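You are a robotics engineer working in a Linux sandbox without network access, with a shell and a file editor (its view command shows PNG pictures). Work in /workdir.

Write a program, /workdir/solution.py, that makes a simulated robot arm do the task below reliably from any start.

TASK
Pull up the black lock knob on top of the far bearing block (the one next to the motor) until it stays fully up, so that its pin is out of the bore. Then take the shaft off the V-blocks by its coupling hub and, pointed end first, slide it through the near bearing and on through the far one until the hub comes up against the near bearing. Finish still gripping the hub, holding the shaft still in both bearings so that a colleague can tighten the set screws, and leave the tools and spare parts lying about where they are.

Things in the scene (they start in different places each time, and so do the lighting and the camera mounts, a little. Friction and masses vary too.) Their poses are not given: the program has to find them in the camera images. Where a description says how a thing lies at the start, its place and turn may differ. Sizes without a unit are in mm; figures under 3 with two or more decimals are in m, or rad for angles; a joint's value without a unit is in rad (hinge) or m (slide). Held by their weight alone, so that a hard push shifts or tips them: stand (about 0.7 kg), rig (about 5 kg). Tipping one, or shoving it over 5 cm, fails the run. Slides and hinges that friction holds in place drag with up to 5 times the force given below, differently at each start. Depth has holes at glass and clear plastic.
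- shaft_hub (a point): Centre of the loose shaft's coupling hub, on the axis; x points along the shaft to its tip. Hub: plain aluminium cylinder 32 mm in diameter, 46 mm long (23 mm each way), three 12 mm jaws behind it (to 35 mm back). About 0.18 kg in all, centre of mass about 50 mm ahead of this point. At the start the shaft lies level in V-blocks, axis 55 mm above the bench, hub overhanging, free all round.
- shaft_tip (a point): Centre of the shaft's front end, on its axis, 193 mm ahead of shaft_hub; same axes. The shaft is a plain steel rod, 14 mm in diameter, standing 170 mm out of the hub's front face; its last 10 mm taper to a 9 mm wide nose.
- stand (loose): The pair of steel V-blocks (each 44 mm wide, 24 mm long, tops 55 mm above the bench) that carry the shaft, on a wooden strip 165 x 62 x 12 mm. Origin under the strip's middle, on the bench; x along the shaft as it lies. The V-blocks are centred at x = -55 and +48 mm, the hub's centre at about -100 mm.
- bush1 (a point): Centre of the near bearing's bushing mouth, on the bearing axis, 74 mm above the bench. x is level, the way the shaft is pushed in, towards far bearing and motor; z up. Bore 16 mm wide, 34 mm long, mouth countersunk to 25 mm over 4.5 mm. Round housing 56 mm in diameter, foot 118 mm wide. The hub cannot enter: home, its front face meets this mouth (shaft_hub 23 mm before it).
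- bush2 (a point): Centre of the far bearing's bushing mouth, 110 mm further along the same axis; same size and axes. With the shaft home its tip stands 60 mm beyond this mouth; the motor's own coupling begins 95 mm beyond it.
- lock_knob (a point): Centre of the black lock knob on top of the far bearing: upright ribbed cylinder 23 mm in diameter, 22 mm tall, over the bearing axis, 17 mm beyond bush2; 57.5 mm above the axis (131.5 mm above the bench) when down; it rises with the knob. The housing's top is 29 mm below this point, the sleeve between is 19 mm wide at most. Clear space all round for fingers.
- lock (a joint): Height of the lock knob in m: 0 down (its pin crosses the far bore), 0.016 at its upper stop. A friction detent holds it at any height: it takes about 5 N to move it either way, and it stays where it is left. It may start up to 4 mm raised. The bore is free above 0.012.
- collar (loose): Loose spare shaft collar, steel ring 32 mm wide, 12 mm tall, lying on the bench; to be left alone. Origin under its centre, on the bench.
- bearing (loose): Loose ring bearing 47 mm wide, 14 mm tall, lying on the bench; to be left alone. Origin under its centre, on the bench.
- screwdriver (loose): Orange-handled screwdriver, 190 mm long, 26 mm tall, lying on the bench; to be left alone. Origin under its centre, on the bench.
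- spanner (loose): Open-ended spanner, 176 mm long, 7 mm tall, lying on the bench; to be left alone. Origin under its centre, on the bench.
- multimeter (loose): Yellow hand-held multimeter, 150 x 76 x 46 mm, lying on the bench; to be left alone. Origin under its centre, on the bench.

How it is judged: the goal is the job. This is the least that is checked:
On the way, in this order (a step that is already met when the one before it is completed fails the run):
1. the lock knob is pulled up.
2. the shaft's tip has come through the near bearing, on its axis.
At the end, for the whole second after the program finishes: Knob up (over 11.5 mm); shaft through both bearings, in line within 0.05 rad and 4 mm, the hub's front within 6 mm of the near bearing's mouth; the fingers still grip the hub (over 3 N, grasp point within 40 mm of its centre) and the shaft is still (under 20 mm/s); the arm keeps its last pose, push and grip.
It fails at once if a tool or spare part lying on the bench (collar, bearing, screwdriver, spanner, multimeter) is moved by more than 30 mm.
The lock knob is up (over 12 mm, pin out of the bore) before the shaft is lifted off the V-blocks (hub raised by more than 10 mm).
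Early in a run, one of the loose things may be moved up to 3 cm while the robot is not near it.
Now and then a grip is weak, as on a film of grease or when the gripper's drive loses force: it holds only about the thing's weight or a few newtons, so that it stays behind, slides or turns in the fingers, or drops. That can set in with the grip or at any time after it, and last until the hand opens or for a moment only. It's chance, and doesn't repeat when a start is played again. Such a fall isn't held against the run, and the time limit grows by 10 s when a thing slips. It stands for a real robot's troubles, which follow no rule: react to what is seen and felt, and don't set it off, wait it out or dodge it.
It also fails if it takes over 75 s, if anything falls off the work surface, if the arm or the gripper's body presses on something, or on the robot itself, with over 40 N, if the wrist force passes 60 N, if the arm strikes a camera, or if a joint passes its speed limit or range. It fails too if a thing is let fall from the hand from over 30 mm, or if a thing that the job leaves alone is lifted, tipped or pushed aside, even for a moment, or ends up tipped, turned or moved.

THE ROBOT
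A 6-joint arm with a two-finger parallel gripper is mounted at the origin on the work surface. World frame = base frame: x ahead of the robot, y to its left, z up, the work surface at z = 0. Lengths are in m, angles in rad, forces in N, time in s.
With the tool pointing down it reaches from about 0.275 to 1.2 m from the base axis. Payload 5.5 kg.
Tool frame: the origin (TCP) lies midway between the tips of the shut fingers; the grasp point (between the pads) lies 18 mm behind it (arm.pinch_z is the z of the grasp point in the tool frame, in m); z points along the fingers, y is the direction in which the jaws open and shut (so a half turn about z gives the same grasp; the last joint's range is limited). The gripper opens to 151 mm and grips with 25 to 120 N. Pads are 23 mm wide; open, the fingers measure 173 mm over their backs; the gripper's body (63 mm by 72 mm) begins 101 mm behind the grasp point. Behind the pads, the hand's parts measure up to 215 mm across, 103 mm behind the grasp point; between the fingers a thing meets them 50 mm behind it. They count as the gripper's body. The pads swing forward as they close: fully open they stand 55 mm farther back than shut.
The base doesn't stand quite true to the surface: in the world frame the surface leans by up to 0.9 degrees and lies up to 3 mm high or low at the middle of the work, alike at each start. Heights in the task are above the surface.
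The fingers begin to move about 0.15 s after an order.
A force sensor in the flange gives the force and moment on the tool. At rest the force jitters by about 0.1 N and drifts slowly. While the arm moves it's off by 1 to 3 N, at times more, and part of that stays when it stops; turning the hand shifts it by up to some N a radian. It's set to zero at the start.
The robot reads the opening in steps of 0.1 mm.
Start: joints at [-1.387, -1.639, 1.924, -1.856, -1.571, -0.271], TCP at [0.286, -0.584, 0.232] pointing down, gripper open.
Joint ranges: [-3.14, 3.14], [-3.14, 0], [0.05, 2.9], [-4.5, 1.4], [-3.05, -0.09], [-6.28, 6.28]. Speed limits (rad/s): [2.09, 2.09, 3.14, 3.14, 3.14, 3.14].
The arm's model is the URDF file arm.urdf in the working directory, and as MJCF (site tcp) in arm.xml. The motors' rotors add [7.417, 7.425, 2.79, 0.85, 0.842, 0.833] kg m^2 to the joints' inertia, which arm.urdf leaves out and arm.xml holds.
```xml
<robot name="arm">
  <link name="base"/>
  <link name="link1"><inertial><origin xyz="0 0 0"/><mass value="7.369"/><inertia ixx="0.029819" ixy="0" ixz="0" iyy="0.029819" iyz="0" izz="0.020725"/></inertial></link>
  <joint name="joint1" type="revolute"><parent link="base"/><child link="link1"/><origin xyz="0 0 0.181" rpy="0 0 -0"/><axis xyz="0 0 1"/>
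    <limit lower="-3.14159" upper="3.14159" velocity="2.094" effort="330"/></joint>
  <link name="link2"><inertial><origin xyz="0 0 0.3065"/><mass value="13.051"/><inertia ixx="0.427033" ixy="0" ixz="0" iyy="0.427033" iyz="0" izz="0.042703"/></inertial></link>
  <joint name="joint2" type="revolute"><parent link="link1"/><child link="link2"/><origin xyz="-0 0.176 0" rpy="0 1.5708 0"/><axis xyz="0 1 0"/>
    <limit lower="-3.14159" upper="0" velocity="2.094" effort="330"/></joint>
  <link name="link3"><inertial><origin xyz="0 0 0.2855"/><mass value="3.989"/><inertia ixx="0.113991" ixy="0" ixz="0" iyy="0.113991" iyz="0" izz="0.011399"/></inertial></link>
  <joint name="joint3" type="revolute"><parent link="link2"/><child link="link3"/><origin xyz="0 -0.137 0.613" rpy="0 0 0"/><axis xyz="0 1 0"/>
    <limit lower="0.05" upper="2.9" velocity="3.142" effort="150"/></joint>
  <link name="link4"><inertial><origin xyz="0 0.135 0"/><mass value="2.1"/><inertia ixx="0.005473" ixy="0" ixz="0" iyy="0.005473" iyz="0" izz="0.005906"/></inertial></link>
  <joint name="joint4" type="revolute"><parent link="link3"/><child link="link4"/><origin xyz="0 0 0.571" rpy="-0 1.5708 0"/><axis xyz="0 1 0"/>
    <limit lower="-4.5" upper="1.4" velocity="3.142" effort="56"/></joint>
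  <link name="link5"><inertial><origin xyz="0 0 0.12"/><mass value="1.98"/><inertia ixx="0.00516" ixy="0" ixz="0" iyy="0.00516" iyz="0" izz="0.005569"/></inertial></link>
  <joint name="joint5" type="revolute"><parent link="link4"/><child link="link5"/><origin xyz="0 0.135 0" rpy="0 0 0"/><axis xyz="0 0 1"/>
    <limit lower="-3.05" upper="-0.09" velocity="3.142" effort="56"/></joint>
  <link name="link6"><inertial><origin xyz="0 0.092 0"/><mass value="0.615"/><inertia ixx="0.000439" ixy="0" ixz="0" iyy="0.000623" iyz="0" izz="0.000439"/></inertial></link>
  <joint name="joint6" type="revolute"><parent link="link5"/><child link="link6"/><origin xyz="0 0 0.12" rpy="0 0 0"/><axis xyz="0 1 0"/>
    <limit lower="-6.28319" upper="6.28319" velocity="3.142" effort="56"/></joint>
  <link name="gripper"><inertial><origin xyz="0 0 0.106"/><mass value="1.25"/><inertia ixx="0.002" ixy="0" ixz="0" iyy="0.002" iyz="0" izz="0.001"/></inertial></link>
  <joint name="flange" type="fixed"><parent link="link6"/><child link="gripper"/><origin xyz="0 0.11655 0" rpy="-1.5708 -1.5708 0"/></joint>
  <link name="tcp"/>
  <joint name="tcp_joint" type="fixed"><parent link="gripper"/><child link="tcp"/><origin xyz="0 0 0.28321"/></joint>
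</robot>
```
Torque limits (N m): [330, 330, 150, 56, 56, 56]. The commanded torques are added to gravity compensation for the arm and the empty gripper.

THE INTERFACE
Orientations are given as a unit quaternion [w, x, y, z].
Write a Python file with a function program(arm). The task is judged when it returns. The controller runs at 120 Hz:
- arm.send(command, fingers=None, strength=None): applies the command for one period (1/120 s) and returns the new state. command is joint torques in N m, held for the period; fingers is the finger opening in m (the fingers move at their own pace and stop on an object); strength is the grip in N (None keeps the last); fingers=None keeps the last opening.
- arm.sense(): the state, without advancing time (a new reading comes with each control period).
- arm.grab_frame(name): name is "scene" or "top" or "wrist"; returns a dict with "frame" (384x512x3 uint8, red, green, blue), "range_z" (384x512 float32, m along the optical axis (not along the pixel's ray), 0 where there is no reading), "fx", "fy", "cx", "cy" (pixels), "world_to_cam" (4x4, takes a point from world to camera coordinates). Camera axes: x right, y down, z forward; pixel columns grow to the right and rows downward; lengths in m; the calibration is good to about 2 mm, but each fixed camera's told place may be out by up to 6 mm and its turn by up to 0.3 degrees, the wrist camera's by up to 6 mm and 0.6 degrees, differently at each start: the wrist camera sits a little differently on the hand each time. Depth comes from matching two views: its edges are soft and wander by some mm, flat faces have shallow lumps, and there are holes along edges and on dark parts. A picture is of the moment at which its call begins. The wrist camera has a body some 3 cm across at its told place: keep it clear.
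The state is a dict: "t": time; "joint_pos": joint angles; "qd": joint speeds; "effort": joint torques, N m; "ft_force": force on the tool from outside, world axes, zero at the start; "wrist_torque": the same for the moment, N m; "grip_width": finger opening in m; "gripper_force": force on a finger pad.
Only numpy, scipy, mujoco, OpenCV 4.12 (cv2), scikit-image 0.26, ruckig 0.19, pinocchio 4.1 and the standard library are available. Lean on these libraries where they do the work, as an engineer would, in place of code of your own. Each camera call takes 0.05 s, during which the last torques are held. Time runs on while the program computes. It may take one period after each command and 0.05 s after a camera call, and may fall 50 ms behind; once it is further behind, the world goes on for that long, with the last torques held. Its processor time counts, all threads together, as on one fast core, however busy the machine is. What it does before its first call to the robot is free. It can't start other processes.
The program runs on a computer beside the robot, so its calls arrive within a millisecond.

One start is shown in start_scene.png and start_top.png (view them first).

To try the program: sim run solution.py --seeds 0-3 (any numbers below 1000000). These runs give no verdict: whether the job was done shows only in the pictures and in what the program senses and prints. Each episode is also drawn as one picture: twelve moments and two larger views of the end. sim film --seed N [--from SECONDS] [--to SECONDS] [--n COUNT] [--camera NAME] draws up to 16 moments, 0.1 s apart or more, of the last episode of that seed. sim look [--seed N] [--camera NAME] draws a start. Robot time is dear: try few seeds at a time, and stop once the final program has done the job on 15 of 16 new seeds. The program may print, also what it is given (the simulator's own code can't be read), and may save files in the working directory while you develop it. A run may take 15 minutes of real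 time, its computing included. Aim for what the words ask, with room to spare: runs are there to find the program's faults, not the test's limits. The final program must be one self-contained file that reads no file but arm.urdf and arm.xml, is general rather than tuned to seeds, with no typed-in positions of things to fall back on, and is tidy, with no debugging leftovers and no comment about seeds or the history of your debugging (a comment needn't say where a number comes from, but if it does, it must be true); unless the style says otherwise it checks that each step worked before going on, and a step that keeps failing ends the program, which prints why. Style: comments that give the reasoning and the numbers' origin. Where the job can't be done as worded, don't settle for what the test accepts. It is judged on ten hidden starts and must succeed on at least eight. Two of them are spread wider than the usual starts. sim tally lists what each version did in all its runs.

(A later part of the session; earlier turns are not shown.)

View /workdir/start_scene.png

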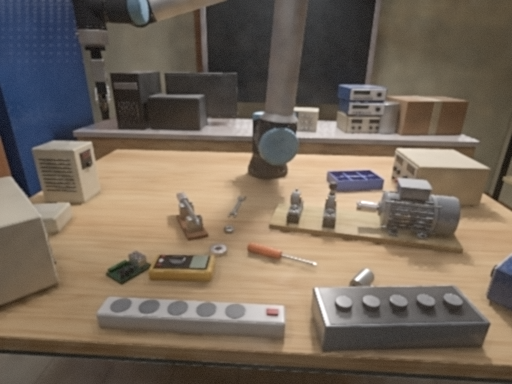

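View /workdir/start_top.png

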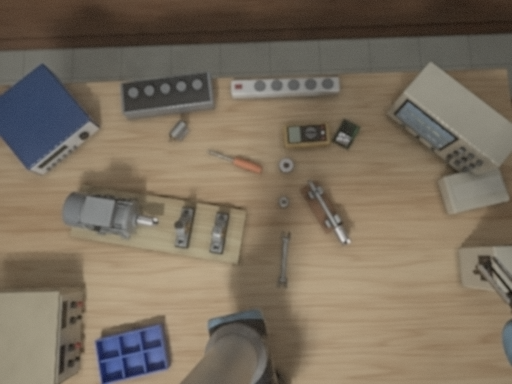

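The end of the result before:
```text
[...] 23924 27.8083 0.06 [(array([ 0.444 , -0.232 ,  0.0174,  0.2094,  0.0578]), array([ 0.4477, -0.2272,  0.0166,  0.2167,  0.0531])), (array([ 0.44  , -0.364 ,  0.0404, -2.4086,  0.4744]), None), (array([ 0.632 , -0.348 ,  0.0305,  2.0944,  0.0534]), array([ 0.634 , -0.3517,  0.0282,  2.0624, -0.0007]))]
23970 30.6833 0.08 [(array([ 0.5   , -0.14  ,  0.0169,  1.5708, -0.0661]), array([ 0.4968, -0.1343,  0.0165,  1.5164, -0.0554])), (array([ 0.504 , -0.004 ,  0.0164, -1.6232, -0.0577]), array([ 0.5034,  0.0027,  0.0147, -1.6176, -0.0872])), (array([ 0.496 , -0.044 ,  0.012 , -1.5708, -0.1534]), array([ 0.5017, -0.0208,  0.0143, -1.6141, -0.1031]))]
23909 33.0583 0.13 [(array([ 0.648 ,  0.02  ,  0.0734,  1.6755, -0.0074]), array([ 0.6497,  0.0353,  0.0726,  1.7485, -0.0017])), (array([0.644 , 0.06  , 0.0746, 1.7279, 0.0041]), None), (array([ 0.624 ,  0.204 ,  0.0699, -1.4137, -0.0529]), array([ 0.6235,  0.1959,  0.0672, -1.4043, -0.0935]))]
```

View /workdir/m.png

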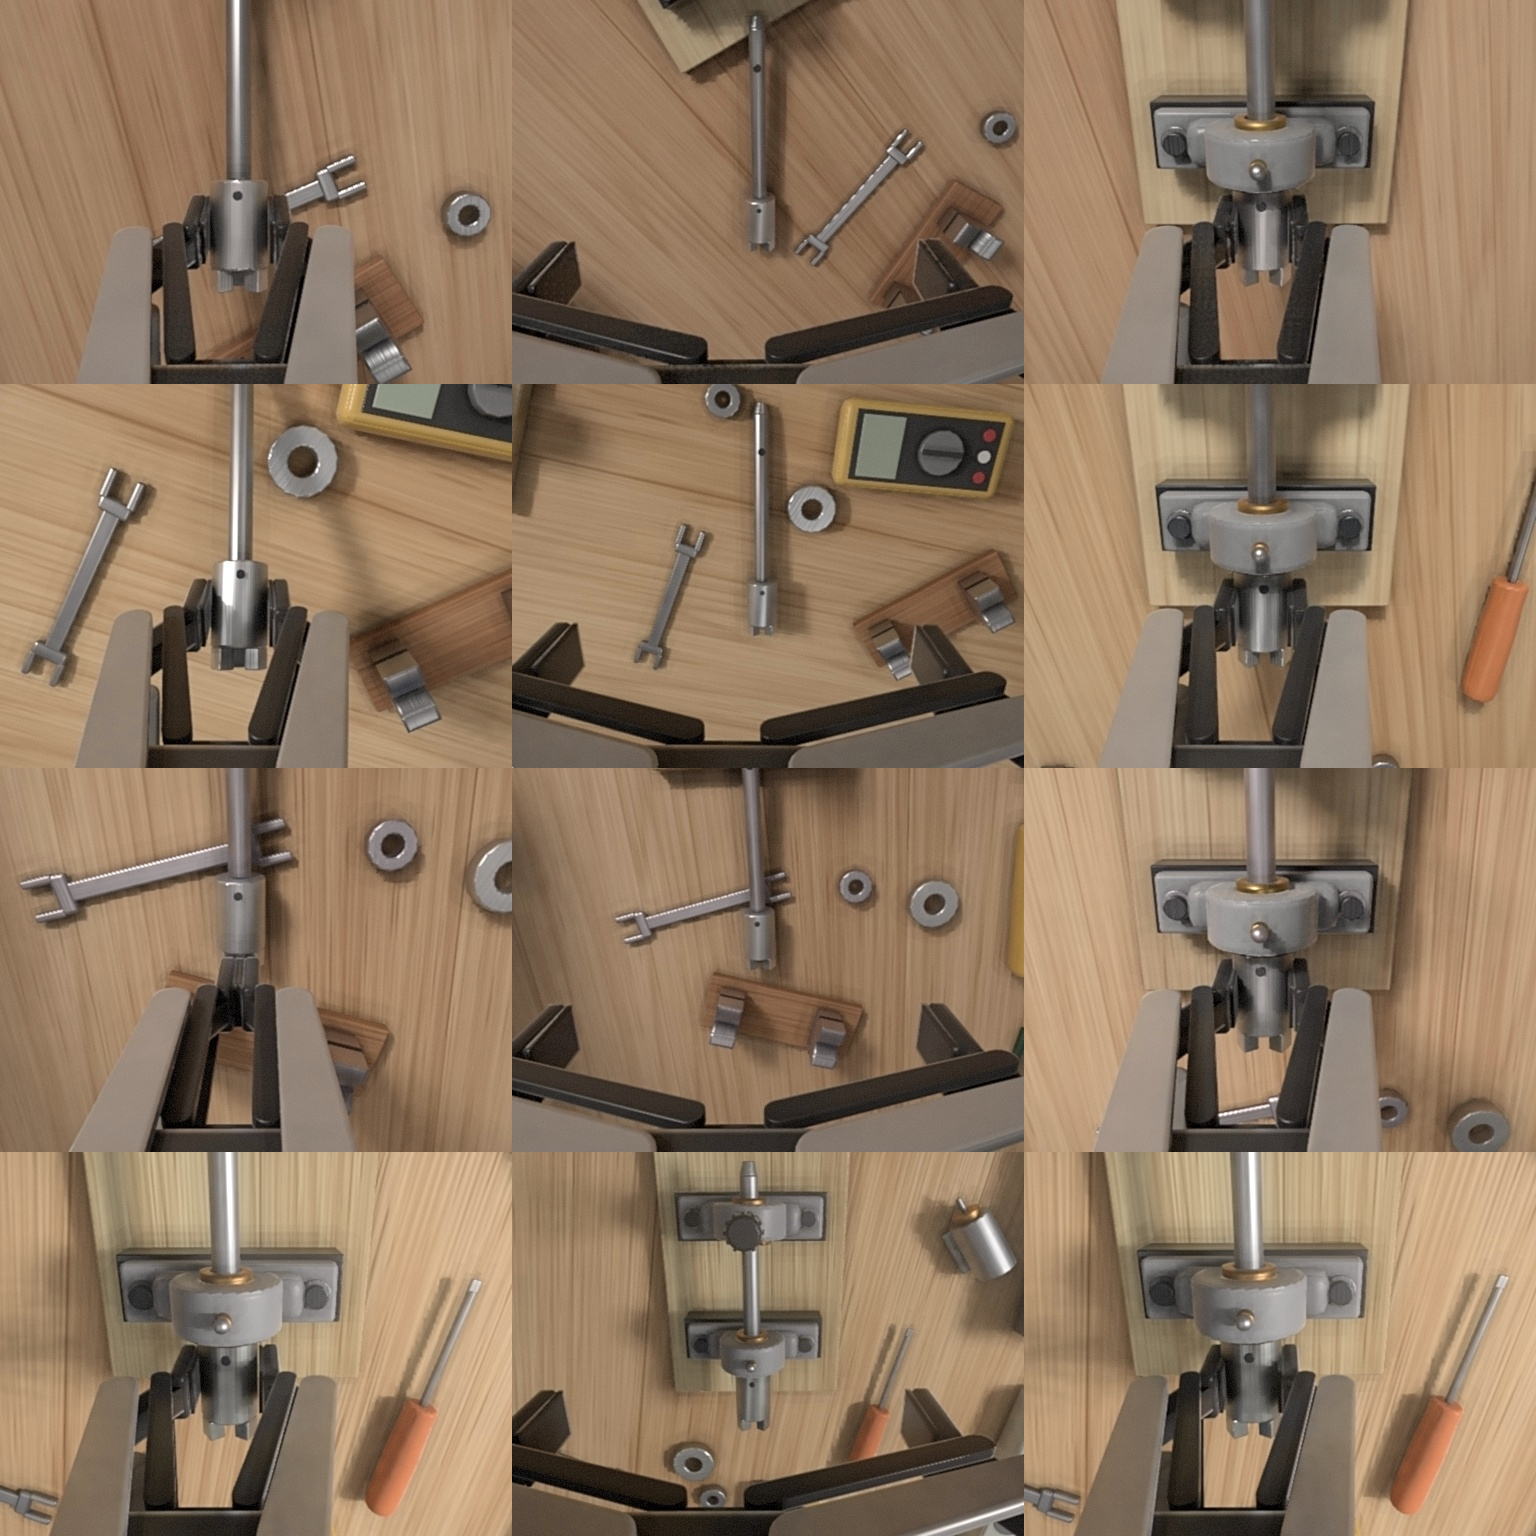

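```bash
cd /workdir; PYTHONPATH=dev python - <<'E'
from ed import *
span("def fit_shaft(","# =============================================================== the arm",'''def on_top(inside, radius):
    """Which points, in the shaft's frame, lie on top of a cylinder of this radius."""
    return (np.abs(np.hypot(inside[:, 1], inside[:, 2]) - radius) < 0.0015) & (inside[:, 2] > radius / 2)


def length_seen(inside, radius, start, stop):
    """How much of a stretch of the axis looks like a cylinder: 5 mm slices that show
    both its flanks, and little else above its axis."""
    x, y, z = inside.T
    top = on_top(inside, radius)
    around = (np.abs(y) < 0.012) & (z > radius / 2) & (z < radius + 0.006)
    left, right, fitting, total = (np.histogram(x[chosen], np.arange(start, stop + 0.001, 0.005))[0] for chosen in
                                   (top & (y > radius / 2), top & (y < -radius / 2), top & around, around))
    return 0.005 * np.sum((left >= 3) & (right >= 3) & (fitting > 0.7 * total))


def fit_shaft(points, pose, rod_seen):
    """Refine a rough pose. None unless the hub and rod_seen metres of rod are there."""
    points = points[shaft_distance(pose, points) < 0.04]
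    for gate in (0.008, 0.008, 0.004, 0.0025):
        # The upper half only: the tops of the V-blocks are level with the axis.
        near = (np.abs(shaft_distance(pose, points)) < gate) & (local(pose, points)[:, 2] > 0.002)
        if near.sum() < 100:
            return None
        chosen = thin(points[near], 500)
        pose = robust_fit(lambda p: shaft_distance(p, chosen), pose)
        # Few points tell the place along the axis, so a fit is slow to find it:
        # in the early rounds, jump to where the hub's top is seen to end.
        inside = local(pose, points)
        hub = inside[on_top(inside, HUB_RADIUS) & (np.abs(inside[:, 0] - HUB_HALF) < 0.022), 0]
        if gate > 0.004 and len(hub) > 30:
            pose = shifted(pose, x=np.quantile(hub, 0.97) - HUB_HALF)
    is_shaft = (length_seen(inside, HUB_RADIUS, -0.02, 0.02) >= 0.02
                and length_seen(inside, ROD_RADIUS, 0.03, 0.18) >= rod_seen
                and length_seen(inside, HUB_RADIUS, -0.07, -0.045) < 0.015)     # else a longer handle
    return pose if is_shaft else None


''')
save()
E
cd dev; cat > t9.py <<'E'
import sys,time; sys.path.insert(0,'..')
from util import *
import solution as S
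class Rb: time=0
ls=S.length_seen;log=[]
def L(*a): r=ls(*a);log.append(round(r*1e3));return r
S.length_seen=L
for p in sorted(glob.glob('../data/r_*')):
  d=load(p.split('_')[1]+'_'+p.split('_')[2]);j=S.Job.__new__(S.Job);j.robot=Rb();j.rig=d['rig'];prev=np.zeros(5);m=[]
  for t,n,f,h in d['F']:
    old=[x for tt,x in d['H'] if abs(t+.05-tt)<.03]
    P=S.View(f).cloud(d['plane'],d['err'])
    if not old:
        if n=='wrist' and h[2,3]>.2 and t>14:
            for x in S.spot_shaft(S.HeightMap(P),h[:3,3],.2,4):
                log.clear();r=S.fit_shaft(P[P[:,2]>.004],x,.05)
                if r is not None or log[:1]>[5]: print('   view',t,r,log)
        continue
    j.robot.wrist_cloud=lambda:(P,h);j.held=prev;log.clear()
    r=j.see_held()
    if r is None or old[0] is None: print('  ',t,r,old,log)
    else: prev=r;m.append(log[-3:])
  print(p,np.min(m,0),np.max(m,0))
E
OMP_NUM_THREADS=1 OPENBLAS_NUM_THREADS=1 python t9.py
```

```text
   view 16.7583 None [20, 0]
   view 18.6 [ 0.3777 -0.2163  0.0549 -0.0385 -0.0024] [40, 150, 0]
   view 18.6 None [10]
../data/r_23904_469_198.pkl [40 50  0] [40 85  0]
   view 15.3667 [ 0.3377 -0.2595  0.0546  0.1381 -0.0019] [40, 150, 0]
   view 15.3667 None [10]
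   view 33.0583 [ 0.6497  0.0353  0.0726  1.7485 -0.0017] [40, 75, 0]
   view 33.0583 None [10]
../data/r_23909_645_60.pkl [40 55  0] [40 75  0]
   view 18.925 [ 0.3644 -0.2396  0.0547  0.3965 -0.0024] [40, 145, 0]
   view 18.925 None [15]
   view 33.9417 [ 0.3452 -0.0403  0.0165  0.8818 -0.0462] [40, 150, 0]
   view 33.9417 None [10]
../data/r_23918_477_149.pkl [40 55  0] [40 95  0]
   view 15.6417 [ 0.4001 -0.3387  0.0544 -0.7896 -0.0029] [40, 150, 0]
   view 15.6417 None [15]
   view 27.8083 [ 0.4477 -0.2272  0.0166  0.2167  0.0531] [40, 150, 0]
   view 27.8083 None [15]
../data/r_23924_571_79.pkl [40 50  0] [ 40 100   0]
   view 16.5333 None [10]
   view 18.5917 [ 0.4256 -0.2193  0.0545  0.1912 -0.0026] [40, 150, 0]
   view 18.5917 None [15]
   view 27.125 None [10]
../data/r_23949_551_25.pkl [40 80  0] [40 85  0]
   view 16.5083 None [10]
   view 18.0917 [ 0.4153 -0.2     0.0547 -0.335  -0.0017] [40, 150, 0]
   27.5083 None [None] [15]
   28.425 None [array([ 0.0038,  0.0009,  0.0029, -0.0354,  0.897 ])] [0, 0]
   view 30.6833 [ 0.4968 -0.1343  0.0165  1.5164 -0.0554] [40, 120, 0]
   view 30.6833 None [10]
../data/r_23970_508_68.pkl [40 55  0] [40 80  0]
```

```bash
cd /workdir; PYTHONPATH=dev python - <<'E'
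from ed import *
rep("HUB_RADIUS, -0.02, 0.02) >= 0.02","HUB_RADIUS, -0.02, 0.02) > 0.027")
rep("if risen < remaining - 0.002:","if risen < max(remaining - 0.002, remaining / 2):")
rep('''place is one for a shaft that has slipped, which may lie propped on something."""
    pitches = (0.0,) if near is None else (-0.3, -0.12, 0.05, 0.22, 0.4)
''','''place allows for a shaft that has slipped and lies propped on something; otherwise
    it is level on the V-blocks, with the hub's top 71 mm high."""
    if near is None:
        hub_top, pitches = (0.060, 0.085), (0.0,)
    else:
        hub_top, pitches = (0.024, 0.13), (-0.3, -0.12, 0.05, 0.22, 0.4)
''')
rep("SHAFT_PROBES, (0.024, 0.13),","SHAFT_PROBES, hub_top,")
save()
E
cd dev; python - <<'E'
from util import *
ims=[]
for p in sorted(glob.glob('../data/r_*')):
    d=pickle.load(open(p,'rb'));L=d['L'];i=next(k for k,l in enumerate(L) if l[0]['gripper_force']>5);L=L[i-20:i+260]
    F=np.array([l[0]['ft_force'] for l in L]);F-=F[:10].mean(0);z=np.array([l[3][2,3] for l in L])*1e3
    ims.append(plot([(p,np.c_[F,z-z[0]])],x=np.array([l[0]['t'] for l in L])))
cv2.imwrite('../m.png',np.vstack(ims))
E
```

View /workdir/m.png

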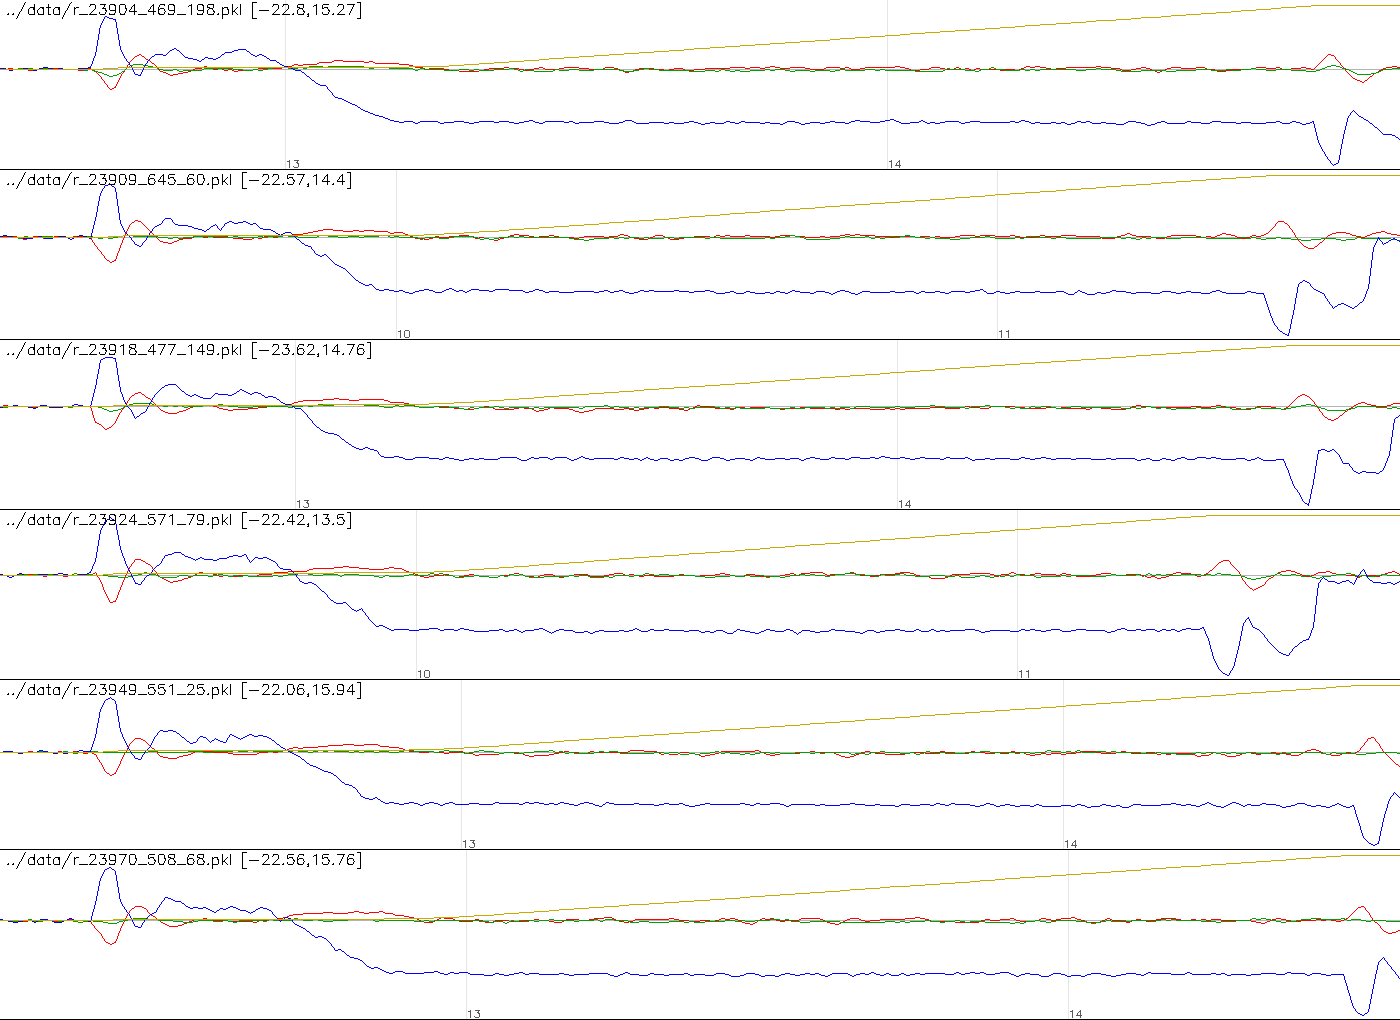

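```bash
cd /workdir; rm data/r_*; sed -i 's/p\[0\]=.6; p\[1\]=-.42/p[0]=.62; p[1]=-.36/' dev/inject.py; cat > dev/plan.json <<'E'
{"[572,78]":{"after":0.6,"width":0.04,"for":0.4},
 "[577,13]":{"depth":0.02,"width":0.04,"for":0.4},
 "[551,55]":{"after":1.1,"width":0.0319,"mask":1},
 "[551,25]":{"after":1.3,"width":0.04,"for":0.4,"mislead":1}}
E
python dev/mk.py dev/inject.py; sim run dev/run.py --seeds 2,3,4,7
```

```bash
cd /workdir; sed -n '385,$p' solution.py | head -c 29000
```

```text
seed 2: ran (40.64 s, 0.6 s of it while the program computed)
  peaks (forces smoothed over 0.04 s; joint_speed as a share of its limit): {'wrist_N': 18.58, 'joint_speed': 0.46}
  printed:
     13.4 s: the knob is 15.7 mm up
    inject {'after': 0.6, 'width': 0.04, 'for': 0.4}
     19.5 slack on
     19.8 s: the shaft slips in the hand, or does not enter the bore; letting go to grip again
     39.0 s: done: the shaft is through both bearings, with at most 0.2 mm seen at the hub
    data/r_24184_571_78.pkl mount [-1.26 -3.85 -3.06  0.3  -3.99 -2.87] plane [ 8.09 -9.81 -5.11] rig [ 571.46   78.44 1401.59   15.66] held [-2.96  0.2  -1.26 -2.64 -1.41]
seed 3: ran (62.66 s, 0.64 s of it while the program computed)
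  peaks (forces smoothed over 0.04 s; joint_speed as a share of its limit): {'wrist_N': 18.3, 'joint_speed': 0.51}
  printed:
     13.3 s: the knob is 16.4 mm up
    inject {'depth': 0.02, 'width': 0.04, 'for': 0.4}
     26.1 slack on
     28.3 s: the shaft is not to be seen in the hand; letting go to grip again
     35.6 s: the shaft slips in the hand, or does not enter the bore; letting go to grip again
     43.5 s: the shaft slips in the hand, or does not enter the bore; letting go to grip again
     50.9 s: the shaft is badly held; letting go to grip again
     58.0 s: the shaft slips in the hand, or does not enter the bore; letting go to grip again
     60.7 s: stopped: the shaft was not home after 5 grips
    data/r_24205_577_13.pkl mount [-1.57 -0.04  1.61  3.37  4.01  3.6 ] plane [  8.12 -10.01  -6.66] rig [ 577.37   13.07 1602.3    16.4 ] held [-0.01  0.04 -0.55  0.07 64.22]
seed 4: ran (41.88 s, 0.47 s of it while the program computed)
  peaks (forces smoothed over 0.04 s; joint_speed as a share of its limit): {'wrist_N': 11.45, 'joint_speed': 0.48}
  printed:
     13.3 s: the knob is 15.9 mm up
    inject {'after': 1.1, 'width': 0.0319, 'mask': 1}
     19.5 slack on
     20.0 s: the shaft slips in the hand, or does not enter the bore; letting go to grip again
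     40.2 s: done: the shaft is through both bearings, with at most 0.1 mm seen at the hub
    data/r_24175_551_55.pkl mount [-0.74  2.83 -4.77  3.66 -0.27  8.87] plane [ 8.11 -9.9  -5.98] rig [ 550.79   54.63 1400.02   15.89] held [-2.99  0.23 -1.07 -3.37 -0.7 ]
seed 7: ran (48.5 s, 0.63 s of it while the program computed)
  peaks (forces smoothed over 0.04 s; joint_speed as a share of its limit): {'wrist_N': 41.36, 'joint_speed': 0.56}
  printed:
      7.1 s: the views of the rig do not agree; taking the oldest again
     16.5 s: the knob is 16.0 mm up
    inject {'after': 1.3, 'width': 0.04, 'for': 0.4, 'mislead': 1}
     23.1 slack on
     23.6 s: the shaft is badly held; letting go to grip again
     27.2 s: the shaft is not where it was expected; searching with the top camera
     46.8 s: done: the shaft is through both bearings, with at most 0.2 mm seen at the hub
    data/r_24184_551_25.pkl mount [ 1.75  0.08  1.11  6.62 -4.    6.92] plane [ 8.03 -9.83 -6.72] rig [ 551.31   24.8  1460.4    15.95] held [ 1.62 -0.15 -1.04  4.18  2.25]
seed 2 drawn, picture: /workdir/pics/film_31_2.png
seed 3 drawn, picture: /workdir/pics/film_31_3.png
seed 4 drawn, picture: /workdir/pics/film_31_4.png
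seed 7 drawn, picture: /workdir/pics/film_31_7.png
4 run
```

```text
    is_shaft = (length_seen(inside, HUB_RADIUS, -0.02, 0.02) > 0.027
                and length_seen(inside, ROD_RADIUS, 0.03, 0.18) >= rod_seen
                and length_seen(inside, HUB_RADIUS, -0.07, -0.045) < 0.015)     # else a longer handle
    return pose if is_shaft else None


# =============================================================== the arm

class Robot:
    """Cartesian torque control of the hand, and the cameras."""
    PERIOD = 1 / 120
    # Joint damping in N m s/rad, rounded from a fit of torque to speed in free moves.
    # The same fit showed no dry friction, so a soft spring at the hand stays accurate.
    VISCOUS = np.array([4.8, 4.0, 1.4, 0.5, 0.5, 0.5])
    BANDWIDTH = 26.0                    # rad/s, well below the control rate of 754 rad/s
    FINGER_FLEX = 0.000065              # m/N: the knob reads 4.6 mm narrower at 71 N

    def __init__(self, arm):
        self.model = mujoco.MjModel.from_xml_path("arm.xml")
        self.model.opt.gravity[:] = 0   # the arm compensates gravity itself
        self.data = mujoco.MjData(self.model)
        self.arm = arm
        self.hand_in_tool = rigid(np.diag([1.0, -1.0, -1.0]), [0, 0, arm.pinch_z])
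        self.plane = np.zeros(3)
        self.bench = np.eye(4)
        self.mount_error = np.zeros(6)
        self.stiffness = None           # None is the stiff servo, else six springs in hand axes
        self.load = np.zeros(6)         # joint torques for whatever the model leaves out
        self.steady_torque = np.zeros(6)
        self.spring = np.zeros(3)       # the force with which the springs push, hand axes
        self.force = np.zeros(3)        # smoothed sensor force, world axes
        self.fingers, self.strength = None, None
        self.read(arm.sense())
        self.target = pose_of(self.hand)

    def read(self, state):
        self.state = state
        self.force += 0.3 * (state["ft_force"] - self.force)
        self.data.qpos[:], self.data.qvel[:] = state["joint_pos"], state["qd"]
        mujoco.mj_forward(self.model, self.data)
        self.in_world = rigid(self.data.site_xmat[0].reshape(3, 3), self.data.site_xpos[0]) @ self.hand_in_tool

    @property
    def time(self):
        return self.state["t"]

    @property
    def hand(self):
        """The measured hand-to-bench transform."""
        return np.linalg.inv(self.bench) @ self.in_world

    @property
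    def held_width(self):
        """The width of what is between the pads."""
        return self.state["grip_width"] + self.FINGER_FLEX * self.state["gripper_force"]

    def send(self, torque):
        self.read(self.arm.send(torque, fingers=self.fingers, strength=self.strength))

    def twist(self, rates):
        """World linear and angular velocity for rates of change of the target pose."""
        yaw = self.target[3]
        angular = [-np.sin(yaw) * rates[4], np.cos(yaw) * rates[4], rates[3]]
        return np.r_[self.bench[:3, :3] @ rates[:3], self.bench[:3, :3] @ angular]

    def tick(self, velocity=np.zeros(5), acceleration=np.zeros(5)):
        """One control period towards self.target. Returns the torque sent."""
        model, data, speeds = self.model, self.data, self.state["qd"]
        jacobian, jacobian_rate, inertia = np.zeros((3, 6, 6))
        point, body = self.in_world[:3, 3].copy(), model.site_bodyid[0]
        mujoco.mj_jac(model, data, jacobian[:3], jacobian[3:], point, body)
        mujoco.mj_jacDot(model, data, jacobian_rate[:3], jacobian_rate[3:], point, body)
        mujoco.mj_fullM(model, data, inertia)
        inverse = np.linalg.inv(jacobian)
        mass = inverse.T @ inertia @ inverse

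        goal, turn = self.bench @ matrix(self.target), self.in_world[:3, :3]
        error = np.r_[goal[:3, 3] - point, Rotation.from_matrix(goal[:3, :3] @ turn.T).as_rotvec()]
        if self.stiffness is None:
            springs, dampers = self.BANDWIDTH ** 2 * mass, 1.8 * self.BANDWIDTH * mass
            self.load += jacobian.T @ springs @ error * 5 * self.PERIOD     # integral action, 5 /s
        else:
            axes = np.kron(np.eye(2), turn)
            springs = axes @ np.diag(self.stiffness) @ axes.T
            squares, modes = eigh(springs, mass)                            # damp each mode at 0.9
            dampers = mass @ modes @ np.diag(1.8 * np.sqrt(squares)) @ modes.T @ mass
        self.spring = turn.T @ (springs @ error)[:3]

        wrench = springs @ error + mass @ (self.twist(acceleration) - jacobian_rate @ speeds)
        self.steady_torque = jacobian.T @ wrench + data.qfrc_bias + self.VISCOUS * speeds + self.load
        torque = self.steady_torque + jacobian.T @ dampers @ (self.twist(velocity) - jacobian @ speeds)
        self.send(torque)
        return torque

    def hold(self, seconds):
        """Stay at the target. Returns the mean torque that took."""
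        return np.mean([self.tick() for _ in range(round(seconds / self.PERIOD))], axis=0)

    def soften(self, stiffness):
        """Go from the stiff servo to springs, with the weight in the hand balanced."""
        self.load = self.hold(0.3)
        self.stiffness = stiffness

    def stiffen(self):
        """Go back to the stiff servo where the hand is now, so nothing stays strained."""
        pose = pose_of(self.hand)
        pose[3] = self.target[3] + wrap(pose[3] - self.target[3])
        self.target, self.stiffness = pose, None

    def set_bench(self, plane):
        """Adopt a better bench plane, gradually because the target moves with it."""
        for share in (1 - np.cos(np.linspace(0, np.pi, 25))) / 2:
            self.bench = bench_frame(self.plane + share * (plane - self.plane))
            self.tick()
        self.plane = plane

    def follow(self, path, length, speed, stop=None):
        """Move along path(s), s from 0 to 1, which is `length` metres long.
        Brakes when stop() turns true; returns whether that happened."""
        self.tick()                     # catches up with any time spent computing
        length = max(length, 1e-4)
        plan, trajectory, planner = ruckig.InputParameter(1), ruckig.Trajectory(1), ruckig.Ruckig(1)
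        plan.target_position, plan.max_velocity = [length], [speed]
        limit = min(1.2, 8 * speed)     # slow moves are delicate ones, so they also start gently
        plan.max_acceleration, plan.max_jerk = [limit], [10 * limit]
        planner.calculate(plan, trajectory)
        start, stopped, step = self.time, False, 1e-3
        while True:
            elapsed = min(self.time - start, trajectory.duration)
            (distance,), (velocity,), (acceleration,) = trajectory.at_time(elapsed)
            s = distance / length
            before, self.target, after = path(s - step), path(s), path(s + step)
            slope = (after - before) / (2 * step * length)
            bend = (after - 2 * self.target + before) / (step * length) ** 2
            self.tick(slope * velocity, slope * acceleration + bend * velocity ** 2)
            if elapsed >= trajectory.duration:
                return stopped
            if not stopped and stop is not None and stop():
                state = trajectory.at_time(min(self.time - start, trajectory.duration))
                plan.current_position, plan.current_velocity, plan.current_acceleration = state
                plan.control_interface = ruckig.ControlInterface.Velocity
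                plan.max_acceleration, plan.max_jerk = [2.5], [40.0]
                planner.calculate(plan, trajectory)
                start, stopped = self.time, True

    def nearest_turn(self, pose):
        """The same pose with the yaw that is least turning away. Joint 6 is joint 1
        minus the yaw, so a yaw within 4.5 keeps it inside its range of 6.28."""
        yaw = self.target[3] + wrap(pose[3] - self.target[3])
        return np.r_[pose[:3], yaw if abs(yaw) < 4.5 else wrap(yaw), pose[4]]

    def move(self, pose, speed=0.45, stop=None):
        """Move straight to a pose; see follow()."""
        start = self.target
        change = self.nearest_turn(pose) - start
        # Turns count as length too: at full speed 1.35 rad/s of yaw, 0.75 rad/s of pitch
        # (0.4 in slow moves). With 1.1 rad/s about the base, joint 6 stays below 3.14 rad/s.
        closest = np.linalg.norm(start[:2] + np.outer(np.linspace(0, 1, 9), change[:2]), axis=1).min()
        if closest < INNER_REACH - 0.015:
            raise Failure("a move would bring the hand too close to the arm's own base")
        length = max(np.linalg.norm(change[:3]), speed * np.linalg.norm(change[:2]) / (1.1 * closest),
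                     abs(change[3]) / 3, min(0.6, 2.5 * speed) * abs(change[4]))
        return self.follow(lambda s: start + s * change, length, speed, stop)

    def set_fingers(self, opening, strength=None):
        """Order an opening and wait until the fingers are there or have stopped."""
        self.fingers, self.strength = opening, strength
        widths = []
        while abs(self.state["grip_width"] - opening) > 0.001 and len(widths) < 360:
            self.tick()
            widths.append(self.state["grip_width"])
            if len(widths) > 36 and np.ptp(widths[-12:]) < 0.00015:     # past the 0.15 s delay
                break

    def look(self, camera="wrist"):
        """A picture, and the hand-to-bench transform at its moment. The last torque is
        held meanwhile, so one without the noisy damping term is sent first."""
        self.send(self.steady_torque)
        hand = self.hand
        view = View(self.arm.grab_frame(camera))
        self.read(self.arm.sense())
        return view, hand

    def wrist_cloud(self):
        view, hand = self.look()
        return view.cloud(self.plane, self.mount_error), hand


# =============================================================== the job

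class Job:
    WIDE_OPEN = 0.151                   # keeps the fingers out of the wrist picture
    VIEW_HEIGHT = 0.21                  # the open fingers then clear the 0.17 m motor by 0.07 m
    STANDOFF = 0.035                    # from tip to mouth at the end of the carry
    ENTERED = 0.005                     # tip past the countersink: it can no longer swing down
    FED = BORE_LENGTH + 0.010           # taper through the near bore, which then carries the shaft
    FEEL_SPEED = 0.04                   # m/s; a knock downwards measured 50 N at 0.1 m/s
    MAX_LEAN = 0.6                      # of the hand; the pads still clear the bearing at home
    HUB_GRIP = 90                       # N
    TRIES = 5
    # Springs in N/m and N m/rad. Sideways they give enough for a few mm of error to cost
    # only a few N; along the direction of work they are firmer.
    PULL_SPRINGS = np.array([1500, 1500, 8000, 150, 150, 60])
    GRIP_SPRINGS = np.array([3000, 1000, 3000, 100, 100, 40])
    PUSH_SPRINGS = np.array([3000, 1200, 1200, 100, 50, 40])

    def __init__(self, arm):
        self.robot = Robot(arm)
        self.parked = self.robot.target.copy()      # the start pose hides nothing from the top camera
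        self.map = None                 # obstacles
        self.rig = None                 # (x, y, yaw, lock)
        self.held = None                # the shaft's pose in the hand
        self.pickup = None              # the hand's pose when it gripped the shaft
        self.last_check = 0.0

    def run(self):
        self.map = self.overview()
        self.rig = spot_rig(self.map)
        shafts = spot_shaft(self.map)
        if not shafts:
            raise Failure("the shaft is not to be seen")
        self.survey()
        self.raise_knob()
        for _ in range(self.TRIES):
            shaft = self.find_shaft(shafts)
            try:
                self.grip(shaft)
                if self.depth(self.shaft_pose()) < self.FED:
                    self.bring_to_bore()
                self.push_home()
                self.check_result()
                return
            except Setback as setback:
                self.note(f"{setback}; letting go to grip again")
                shafts = [self.let_go()]
        raise Failure(f"the shaft was not home after {self.TRIES} grips")

    def note(self, text):
        print(f"{self.robot.time:5.1f} s: {text}")

    # ------------------------------------------------------------ looking

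    def overview(self):
        """A height map from the top camera, levelled by the bench as it sees it."""
        view, _ = self.robot.look("top")
        heights = HeightMap(view.cloud(fit_plane(view)))
        self.robot.hold(0.05)
        return heights

    def view_from_above(self, point, yaw, pitch=0.0):
        """Bring a point into the middle of the wrist picture, about 0.35 m off."""
        robot = self.robot
        robot.fingers = self.WIDE_OPEN
        pose = shifted(np.r_[point[:2], AXIS_HEIGHT, yaw, pitch], z=self.VIEW_HEIGHT - AXIS_HEIGHT)
        pose[:2] *= max(1, (INNER_REACH + 0.025) / np.linalg.norm(pose[:2]))
        robot.move(pose)
        robot.set_fingers(self.WIDE_OPEN)
        robot.hold(0.1)

    def rise(self):
        """Straight up and clear of everything, opening wide only above the knob's height."""
        robot = self.robot
        robot.move(np.r_[robot.target[:2], self.VIEW_HEIGHT, robot.target[3], 0])
        robot.fingers = self.WIDE_OPEN

    def view_rig(self, yaw, pitch=0.0):
        self.view_from_above(shifted(rig_pose(self.rig), x=(BEARING_PITCH + BORE_LENGTH) / 2), yaw, pitch)

    def survey(self):
        """Calibrate the wrist camera on the rig. Opposite views show the sideways errors
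        of its mounting; the tilted one shows those along and about the fingers. Three
        views would do: the fourth makes it show if the rig is moved meanwhile."""
        robot = self.robot
        angles = ((-np.pi, 0), (-np.pi / 2, -0.35), (-np.pi / 2, 0), (0, 0))
        sightings = []
        for turn, pitch in itertools.islice(itertools.cycle(angles), 3 * len(angles)):
            self.view_rig(self.rig[2] + turn, pitch)
            view, _ = robot.look()
            plane = fit_plane(view)
            self.rig = fit_rig(view.cloud(plane), self.rig)
            sightings = sightings[1 - len(angles):] + [(view, plane, self.rig)]
            if len(sightings) < len(angles):
                continue
            error, plane, rig, misfit = calibrate(sightings)
            # Views of a rig at rest agree to about 0.3 mm. The mounting is promised to
            # 6 mm and 0.6 degrees; twice that is a bad fit.
            if misfit < 0.0012 and np.abs(error[:3]).max() < 0.012 and np.abs(error[3:]).max() < 0.021:
                self.rig, robot.mount_error = rig, error
                robot.set_bench(plane)
                for view, _, _ in sightings:
                    self.map.update(view.cloud(plane, error)[::3])
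                    robot.tick()
                return
            self.note("the views of the rig do not agree; taking the oldest again")
        raise Failure("the wrist camera could not be calibrated on the rig")

    def look_for_shaft(self, guess):
        """The shaft's pose (None if it is not near the guess) and the cloud it is in."""
        self.view_from_above(shifted(guess, x=0.085), guess[3])
        points, _ = self.robot.wrist_cloud()
        raised = points[points[:, 2] > 0.004]
        shaft = fit_shaft(raised, guess, 0.05)
        if shaft is None:
            for rough in spot_shaft(HeightMap(points), guess, 0.15, count=3):
                self.robot.hold(0.05)
                shaft = fit_shaft(raised, rough, 0.05)
                if shaft is not None:
                    break
        return (None if shaft is None else self.not_past_home(shaft)), points

    def find_shaft(self, guesses):
        """The shaft's pose. Tries the guesses, then what the top camera finds once the
        arm is out of its way. Brings the obstacle map around the shaft up to date."""
        last_seen = guesses[0]
        for _ in range(3):
            for guess in guesses:
                shaft, points = self.look_for_shaft(guess)
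                if shaft is not None and (np.linalg.norm(shaft[:2] - guess[:2]) > 0.05
                                          or abs(wrap(shaft[3] - guess[3])) > 0.4):
                    shaft, points = self.look_for_shaft(shaft)      # it was at the picture's edge
                if shaft is not None:
                    points[shaft_distance(shaft, points) < 0.004, 2] = 0    # no obstacle to itself
                    self.map.update(points)
                    return shaft
            self.note("the shaft is not where it was expected; searching with the top camera")
            self.robot.move(self.parked)
            self.robot.hold(0.1)
            self.map = self.overview()
            guesses = spot_shaft(self.map, last_seen, 0.35, count=3)
        raise Failure("the shaft could not be found")

    # ------------------------------------------------------------ the knob

    def raise_knob(self):
        for _ in range(self.TRIES):
            self.pull_knob()
            self.rise()
            self.view_rig(self.robot.target[3])
            # The whole pose is fitted again, in case the pull has shifted the rig.
            self.rig = fit_rig(self.robot.wrist_cloud()[0], self.rig)
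            self.note(f"the knob is {1000 * self.rig[3]:.1f} mm up")
            if self.rig[3] > LOCK_TRAVEL - 0.0015:      # its height is measured to about 0.5 mm
                return
        raise Failure("the lock knob does not come fully up")

    def pull_knob(self):
        robot = self.robot
        lock = np.clip(self.rig[3], 0, LOCK_TRAVEL)
        # 3 mm above its centre: the pads cover the knob and the tips clear the housing.
        grasp = at_height(shifted(rig_pose(self.rig), x=KNOB_X), KNOB_Z + lock + 0.003)
        if abs(wrap(grasp[3] - robot.target[3])) > 2:       # half a turn is the same grip
            grasp[3] += np.pi
        robot.fingers = 0.05
        robot.move(at_height(grasp, self.VIEW_HEIGHT - 0.01))
        robot.move(grasp, 0.15)
        robot.soften(self.PULL_SPRINGS)
        robot.set_fingers(0.0, 70)      # two pads at 70 N against a drag of up to 25 N
        robot.hold(0.1)
        if abs(robot.held_width - 2 * KNOB_RADIUS) < 0.004:
            remaining, bottom, rest, drags = LOCK_TRAVEL - lock, robot.hand[2, 3], robot.force[2], [0.0]

            def at_stop():
                # The stop shows as a pull above the drag so far. Ending there matters:
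                # a much harder pull would lift this end of the 5 kg rig.
                risen, pull = robot.hand[2, 3] - bottom, rest - robot.force[2]
                if risen < max(remaining - 0.002, remaining / 2):
                    drags.append(pull)
                    return pull > 40
                return pull > max(drags) + 4 or risen > remaining + 0.002

            robot.move(shifted(grasp, z=remaining + 0.008), 0.01, at_stop)
            robot.hold(0.1)
        robot.stiffen()
        robot.set_fingers(0.05)

    # ------------------------------------------------------------ holding the shaft

    def grip(self, shaft):
        """Grip the hub from above, keeping the fingers off whatever lies beside it."""
        robot = self.robot
        shaft = np.r_[shaft[:4], np.clip(shaft[4], -0.4, 0.4)]
        options = []
        for slide in (0, -0.005, 0.005, -0.010):
            for opening in (0.056, 0.046, 0.040):
                pose = shifted(shaft, x=slide)
                outer = opening / 2 + FINGER_THICKNESS + 0.002
                floor = max(self.map.highest(pose, (-PAD_HALF - 0.002, PAD_HALF + 0.002), (side * 0.023, side * outer))
                            for side in (-1, 1))
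                # Higher than 11 mm, the pads would no longer reach past the hub's axis.
                raised = np.clip(floor + FINGER_REACH + 0.001 - pose[2], 0, 0.011)
                options.append((raised + 0.2 * abs(slide) - 0.1 * opening, opening, at_height(pose, pose[2] + raised)))
        _, opening, grasp = min(options, key=lambda option: option[0])

        self.held, self.pickup = pose_of(np.linalg.inv(matrix(grasp)) @ matrix(shaft)), grasp
        robot.fingers = opening
        robot.move(at_height(grasp, max(grasp[2] + 0.05, 0.14)))
        robot.set_fingers(opening)
        robot.move(at_height(grasp, shaft[2] + 0.04), 0.3)      # tips just above the hub
        robot.soften(self.GRIP_SPRINGS)
        robot.move(grasp, self.FEEL_SPEED, self.landed)
        if robot.hand[2, 3] > shaft[2] + 0.013:
            raise Setback("the fingers met something on the way down")
        robot.set_fingers(0.0, self.HUB_GRIP)
        robot.hold(0.1)
        robot.stiffen()
        self.pickup = robot.target
        if not self.grip_feels_right():
            raise Setback("the fingers have no firm hold of the hub")
        self.measure_held()

    def landed(self):
        return self.robot.spring[2] < -10

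    def grip_feels_right(self):
        robot = self.robot
        return abs(robot.held_width - 2 * HUB_RADIUS) < 0.003 and robot.state["gripper_force"] > 0.75 * self.HUB_GRIP

    def shaft_pose(self):
        return pose_of(self.robot.hand @ matrix(self.held))

    def hand_for(self, shaft):
        """The hand pose that puts the held shaft at a pose."""
        angles = [shaft[3] - self.held[3] * np.cos(self.held[4]), shaft[4] - self.held[4]]
        return shifted(np.r_[shaft[:3], angles], *-self.held[:3])

    def depth(self, shaft):
        """How far the tip is past the near mouth; minus infinity if it is off the axis."""
        hub, tip = local(rig_pose(self.rig), np.array([shaft[:3], shifted(shaft, x=TIP_X)[:3]]))
        return tip[0] if np.hypot(*tip[1:]) < 0.012 and np.hypot(*hub[1:]) < 0.025 else -np.inf

    def not_past_home(self, shaft):
        """Near home the housing hides the hub's face, and a fit drifts into the bearing."""
        return shifted(shaft, x=min(0, HOME_DEPTH - self.depth(shaft)))

    def see_held(self):
        """The shaft's pose in the hand by a wrist picture, or None if it is not there."""
        points, hand = self.robot.wrist_cloud()
        self.last_check = self.robot.time
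        inside = apply(np.linalg.inv(hand), points)
        # The pads keep the shaft in the hand's middle plane, and stay out of this slab.
        slab = (np.abs(inside[:, 1]) < HUB_RADIUS - 0.003) & (np.linalg.norm(inside, axis=1) < 0.2) & (inside[:, 2] < 0.045)
        points, inside = points[slab], inside[slab]
        inside = inside[(housing_distance(local(rig_pose(self.rig), points)) > 0.002) & (points[:, 2] > 0.004)]
        held = fit_shaft(inside, self.held, 0.02)
        if held is None:                # it may have swung about the pads
            sample = thin(inside, 1500)
            swings = [np.array([x, 0, z, 0, pitch]) for x in (-0.006, 0.006) for z in (-0.012, -0.005, 0.002)
                      for pitch in np.arange(-0.2, 1.3, 0.06)]
            held = fit_shaft(inside, max(swings, key=lambda p: np.sum(np.abs(shaft_distance(p, sample)) < 0.002)), 0.02)
        if held is None:
            return None
        return pose_of(np.linalg.inv(hand) @ matrix(self.not_past_home(pose_of(hand @ matrix(held)))))

    def measure_held(self):
        """Measure how the shaft sits in the hand; raises if that is no hold to go on with."""
        held = self.see_held()
        if held is None:
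            raise Setback("the shaft is not to be seen in the hand")
        self.held = held
        # The pads must still cover the hub's axis, and the hand be able to lean enough.
        if not self.grip_feels_right() or abs(held[0]) > 0.015 or abs(held[2]) > 0.013 or abs(held[4]) > self.MAX_LEAN:
            raise Setback("the shaft is badly held")

    def has_moved(self, shift, turn):
        """Whether the shaft has moved that much in the hand. Its weight is lost in the
        force sensor's errors during a move, so the camera checks several times a second."""
        if self.robot.time - self.last_check < 0.13:
            return False
        held = self.see_held()
        return held is None or np.linalg.norm(held[:3] - self.held[:3]) > shift or abs(held[4] - self.held[4]) > turn

    def slipping(self):
        # A firmly held shaft measures the same to about 0.5 mm and 0.01 rad.
        return not self.grip_feels_right() or self.has_moved(0.004, 0.025)

    def over_pickup(self):
        return np.linalg.norm(self.robot.target[:2] - self.pickup[:2]) < 0.015

    def let_go(self):
        """Put the shaft down if it hangs in the hand, and draw back.
        Returns where it should be lying."""
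        robot = self.robot
        if robot.stiffness is not None:
            robot.stiffen()
        robot.set_fingers(robot.fingers)        # let them shut, if the shaft has left them
        if robot.fingers == 0 and robot.held_width > 1.5 * ROD_RADIUS:
            held = self.see_held()
            self.held = self.held if held is None else held
            if self.depth(self.shaft_pose()) < BORE_LENGTH:
                self.put_down()
        shaft = self.shaft_pose()
        robot.set_fingers(max(0.044, robot.state["grip_width"]))
        self.rise()
        return shaft

    def put_down(self):
        """Lower the shaft until it is supported: back where it was picked up if it is
        still over that spot, else about its tip, on which a slipped shaft rests. The
        hand turns with the shaft, so this works whether the grip is weak or firm."""
        robot = self.robot
        robot.soften(self.GRIP_SPRINGS)
        if self.over_pickup():
            robot.move(self.pickup, self.FEEL_SPEED, self.landed)
            robot.stiffen()
            return
        hand, start = robot.target, self.shaft_pose()
        tip = shifted(start, x=TIP_X)

        def about_tip(swing, height=tip[2], pitch=start[4]):
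            return shifted(np.r_[tip[:2], height, start[3] + swing, pitch], x=-TIP_X)

        def hand_at(shaft):
            lean = max(hand[4] + shaft[4] - start[4], -self.MAX_LEAN)
            angles = [hand[3] + shaft[3] - start[3], lean]
            return shifted(np.r_[shaft[:3], angles], *-local(hand, start[:3]))

        def rod_clears(swing):
            underside = apply(matrix(about_tip(swing)), [(x, y, -ROD_RADIUS) for x in np.arange(0.03, 0.15, 0.005)
                                                        for y in (-0.01, 0, 0.01)])
            return np.all(self.map.heights(underside) < underside[:, 2])

        def clutter(swing):
            pose = about_tip(swing, 0, 0)
            return (self.map.highest(pose, (-0.04, 0.03), (-0.04, 0.04))
                    + self.map.highest(pose, (0.03, 0.15), (-0.012, 0.012)) + 0.01 * abs(swing))

        # Swing about the tip, as far as the rod is free, to land beside the tools.
        steps = np.arange(0.1, 0.65, 0.1)
        swing = min([0, *itertools.takewhile(rod_clears, steps), *itertools.takewhile(rod_clears, -steps)], key=clutter)
        robot.follow(lambda s: hand_at(about_tip(s * swing)), TIP_X * abs(swing), 0.12)
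        rest = min(tip[2] + 0.003, ROD_RADIUS + self.map.highest(tip, (-0.01, 0), (-0.004, 0.004)))
        level = np.arcsin((HUB_RADIUS - rest) / TIP_X)
        robot.follow(lambda s: hand_at(about_tip(swing, tip[2] + s * (rest - tip[2]), start[4] + s * (level - start[4]))),
                     start[2] - HUB_RADIUS, self.FEEL_SPEED, self.landed)
        robot.stiffen()

    # ------------------------------------------------------------ carrying and inserting

    def at_depth(self, depth):
        """The shaft's pose on the bearing axis with its tip this far past the near mouth."""
        return shifted(rig_pose(self.rig), x=depth - TIP_X)

    def carry(self):
        """Take the shaft to the standoff, no higher than needed, so that a slip is a short
        fall. Returns whether it got there without slipping."""
        start, goal = self.shaft_pose(), self.at_depth(-self.STANDOFF)
        change = self.robot.nearest_turn(self.hand_for(goal))[3] - self.robot.target[3]
        height = goal[2]
        for s in np.linspace(0, 1, 30):
            pose = np.r_[start[:3] + s * (goal[:3] - start[:3]), start[3] + s * change, 0]
            height = max(height, self.map.highest(pose, (-0.045, 0.035), (-0.04, 0.04)) + FINGER_REACH + 0.012,
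                         self.map.highest(pose, (0.035, TIP_X + 0.01), (-0.02, 0.02)) + ROD_RADIUS + 0.015)
        for pose, speed in ((np.r_[start[:2], height, start[3], 0], 0.08), (at_height(goal, height), 0.2), (goal, 0.1)):
            if self.robot.move(self.hand_for(pose), speed, self.slipping):
                return False
            self.last_check = -np.inf   # no leg begins without a fresh look
            if self.slipping():
                return False
        return True

    def feed(self):
        """Feed the tip through the near bearing. Returns whether that went undisturbed."""
        robot = self.robot
        if self.depth(self.shaft_pose()) < self.ENTERED:
            self.measure_held()
```

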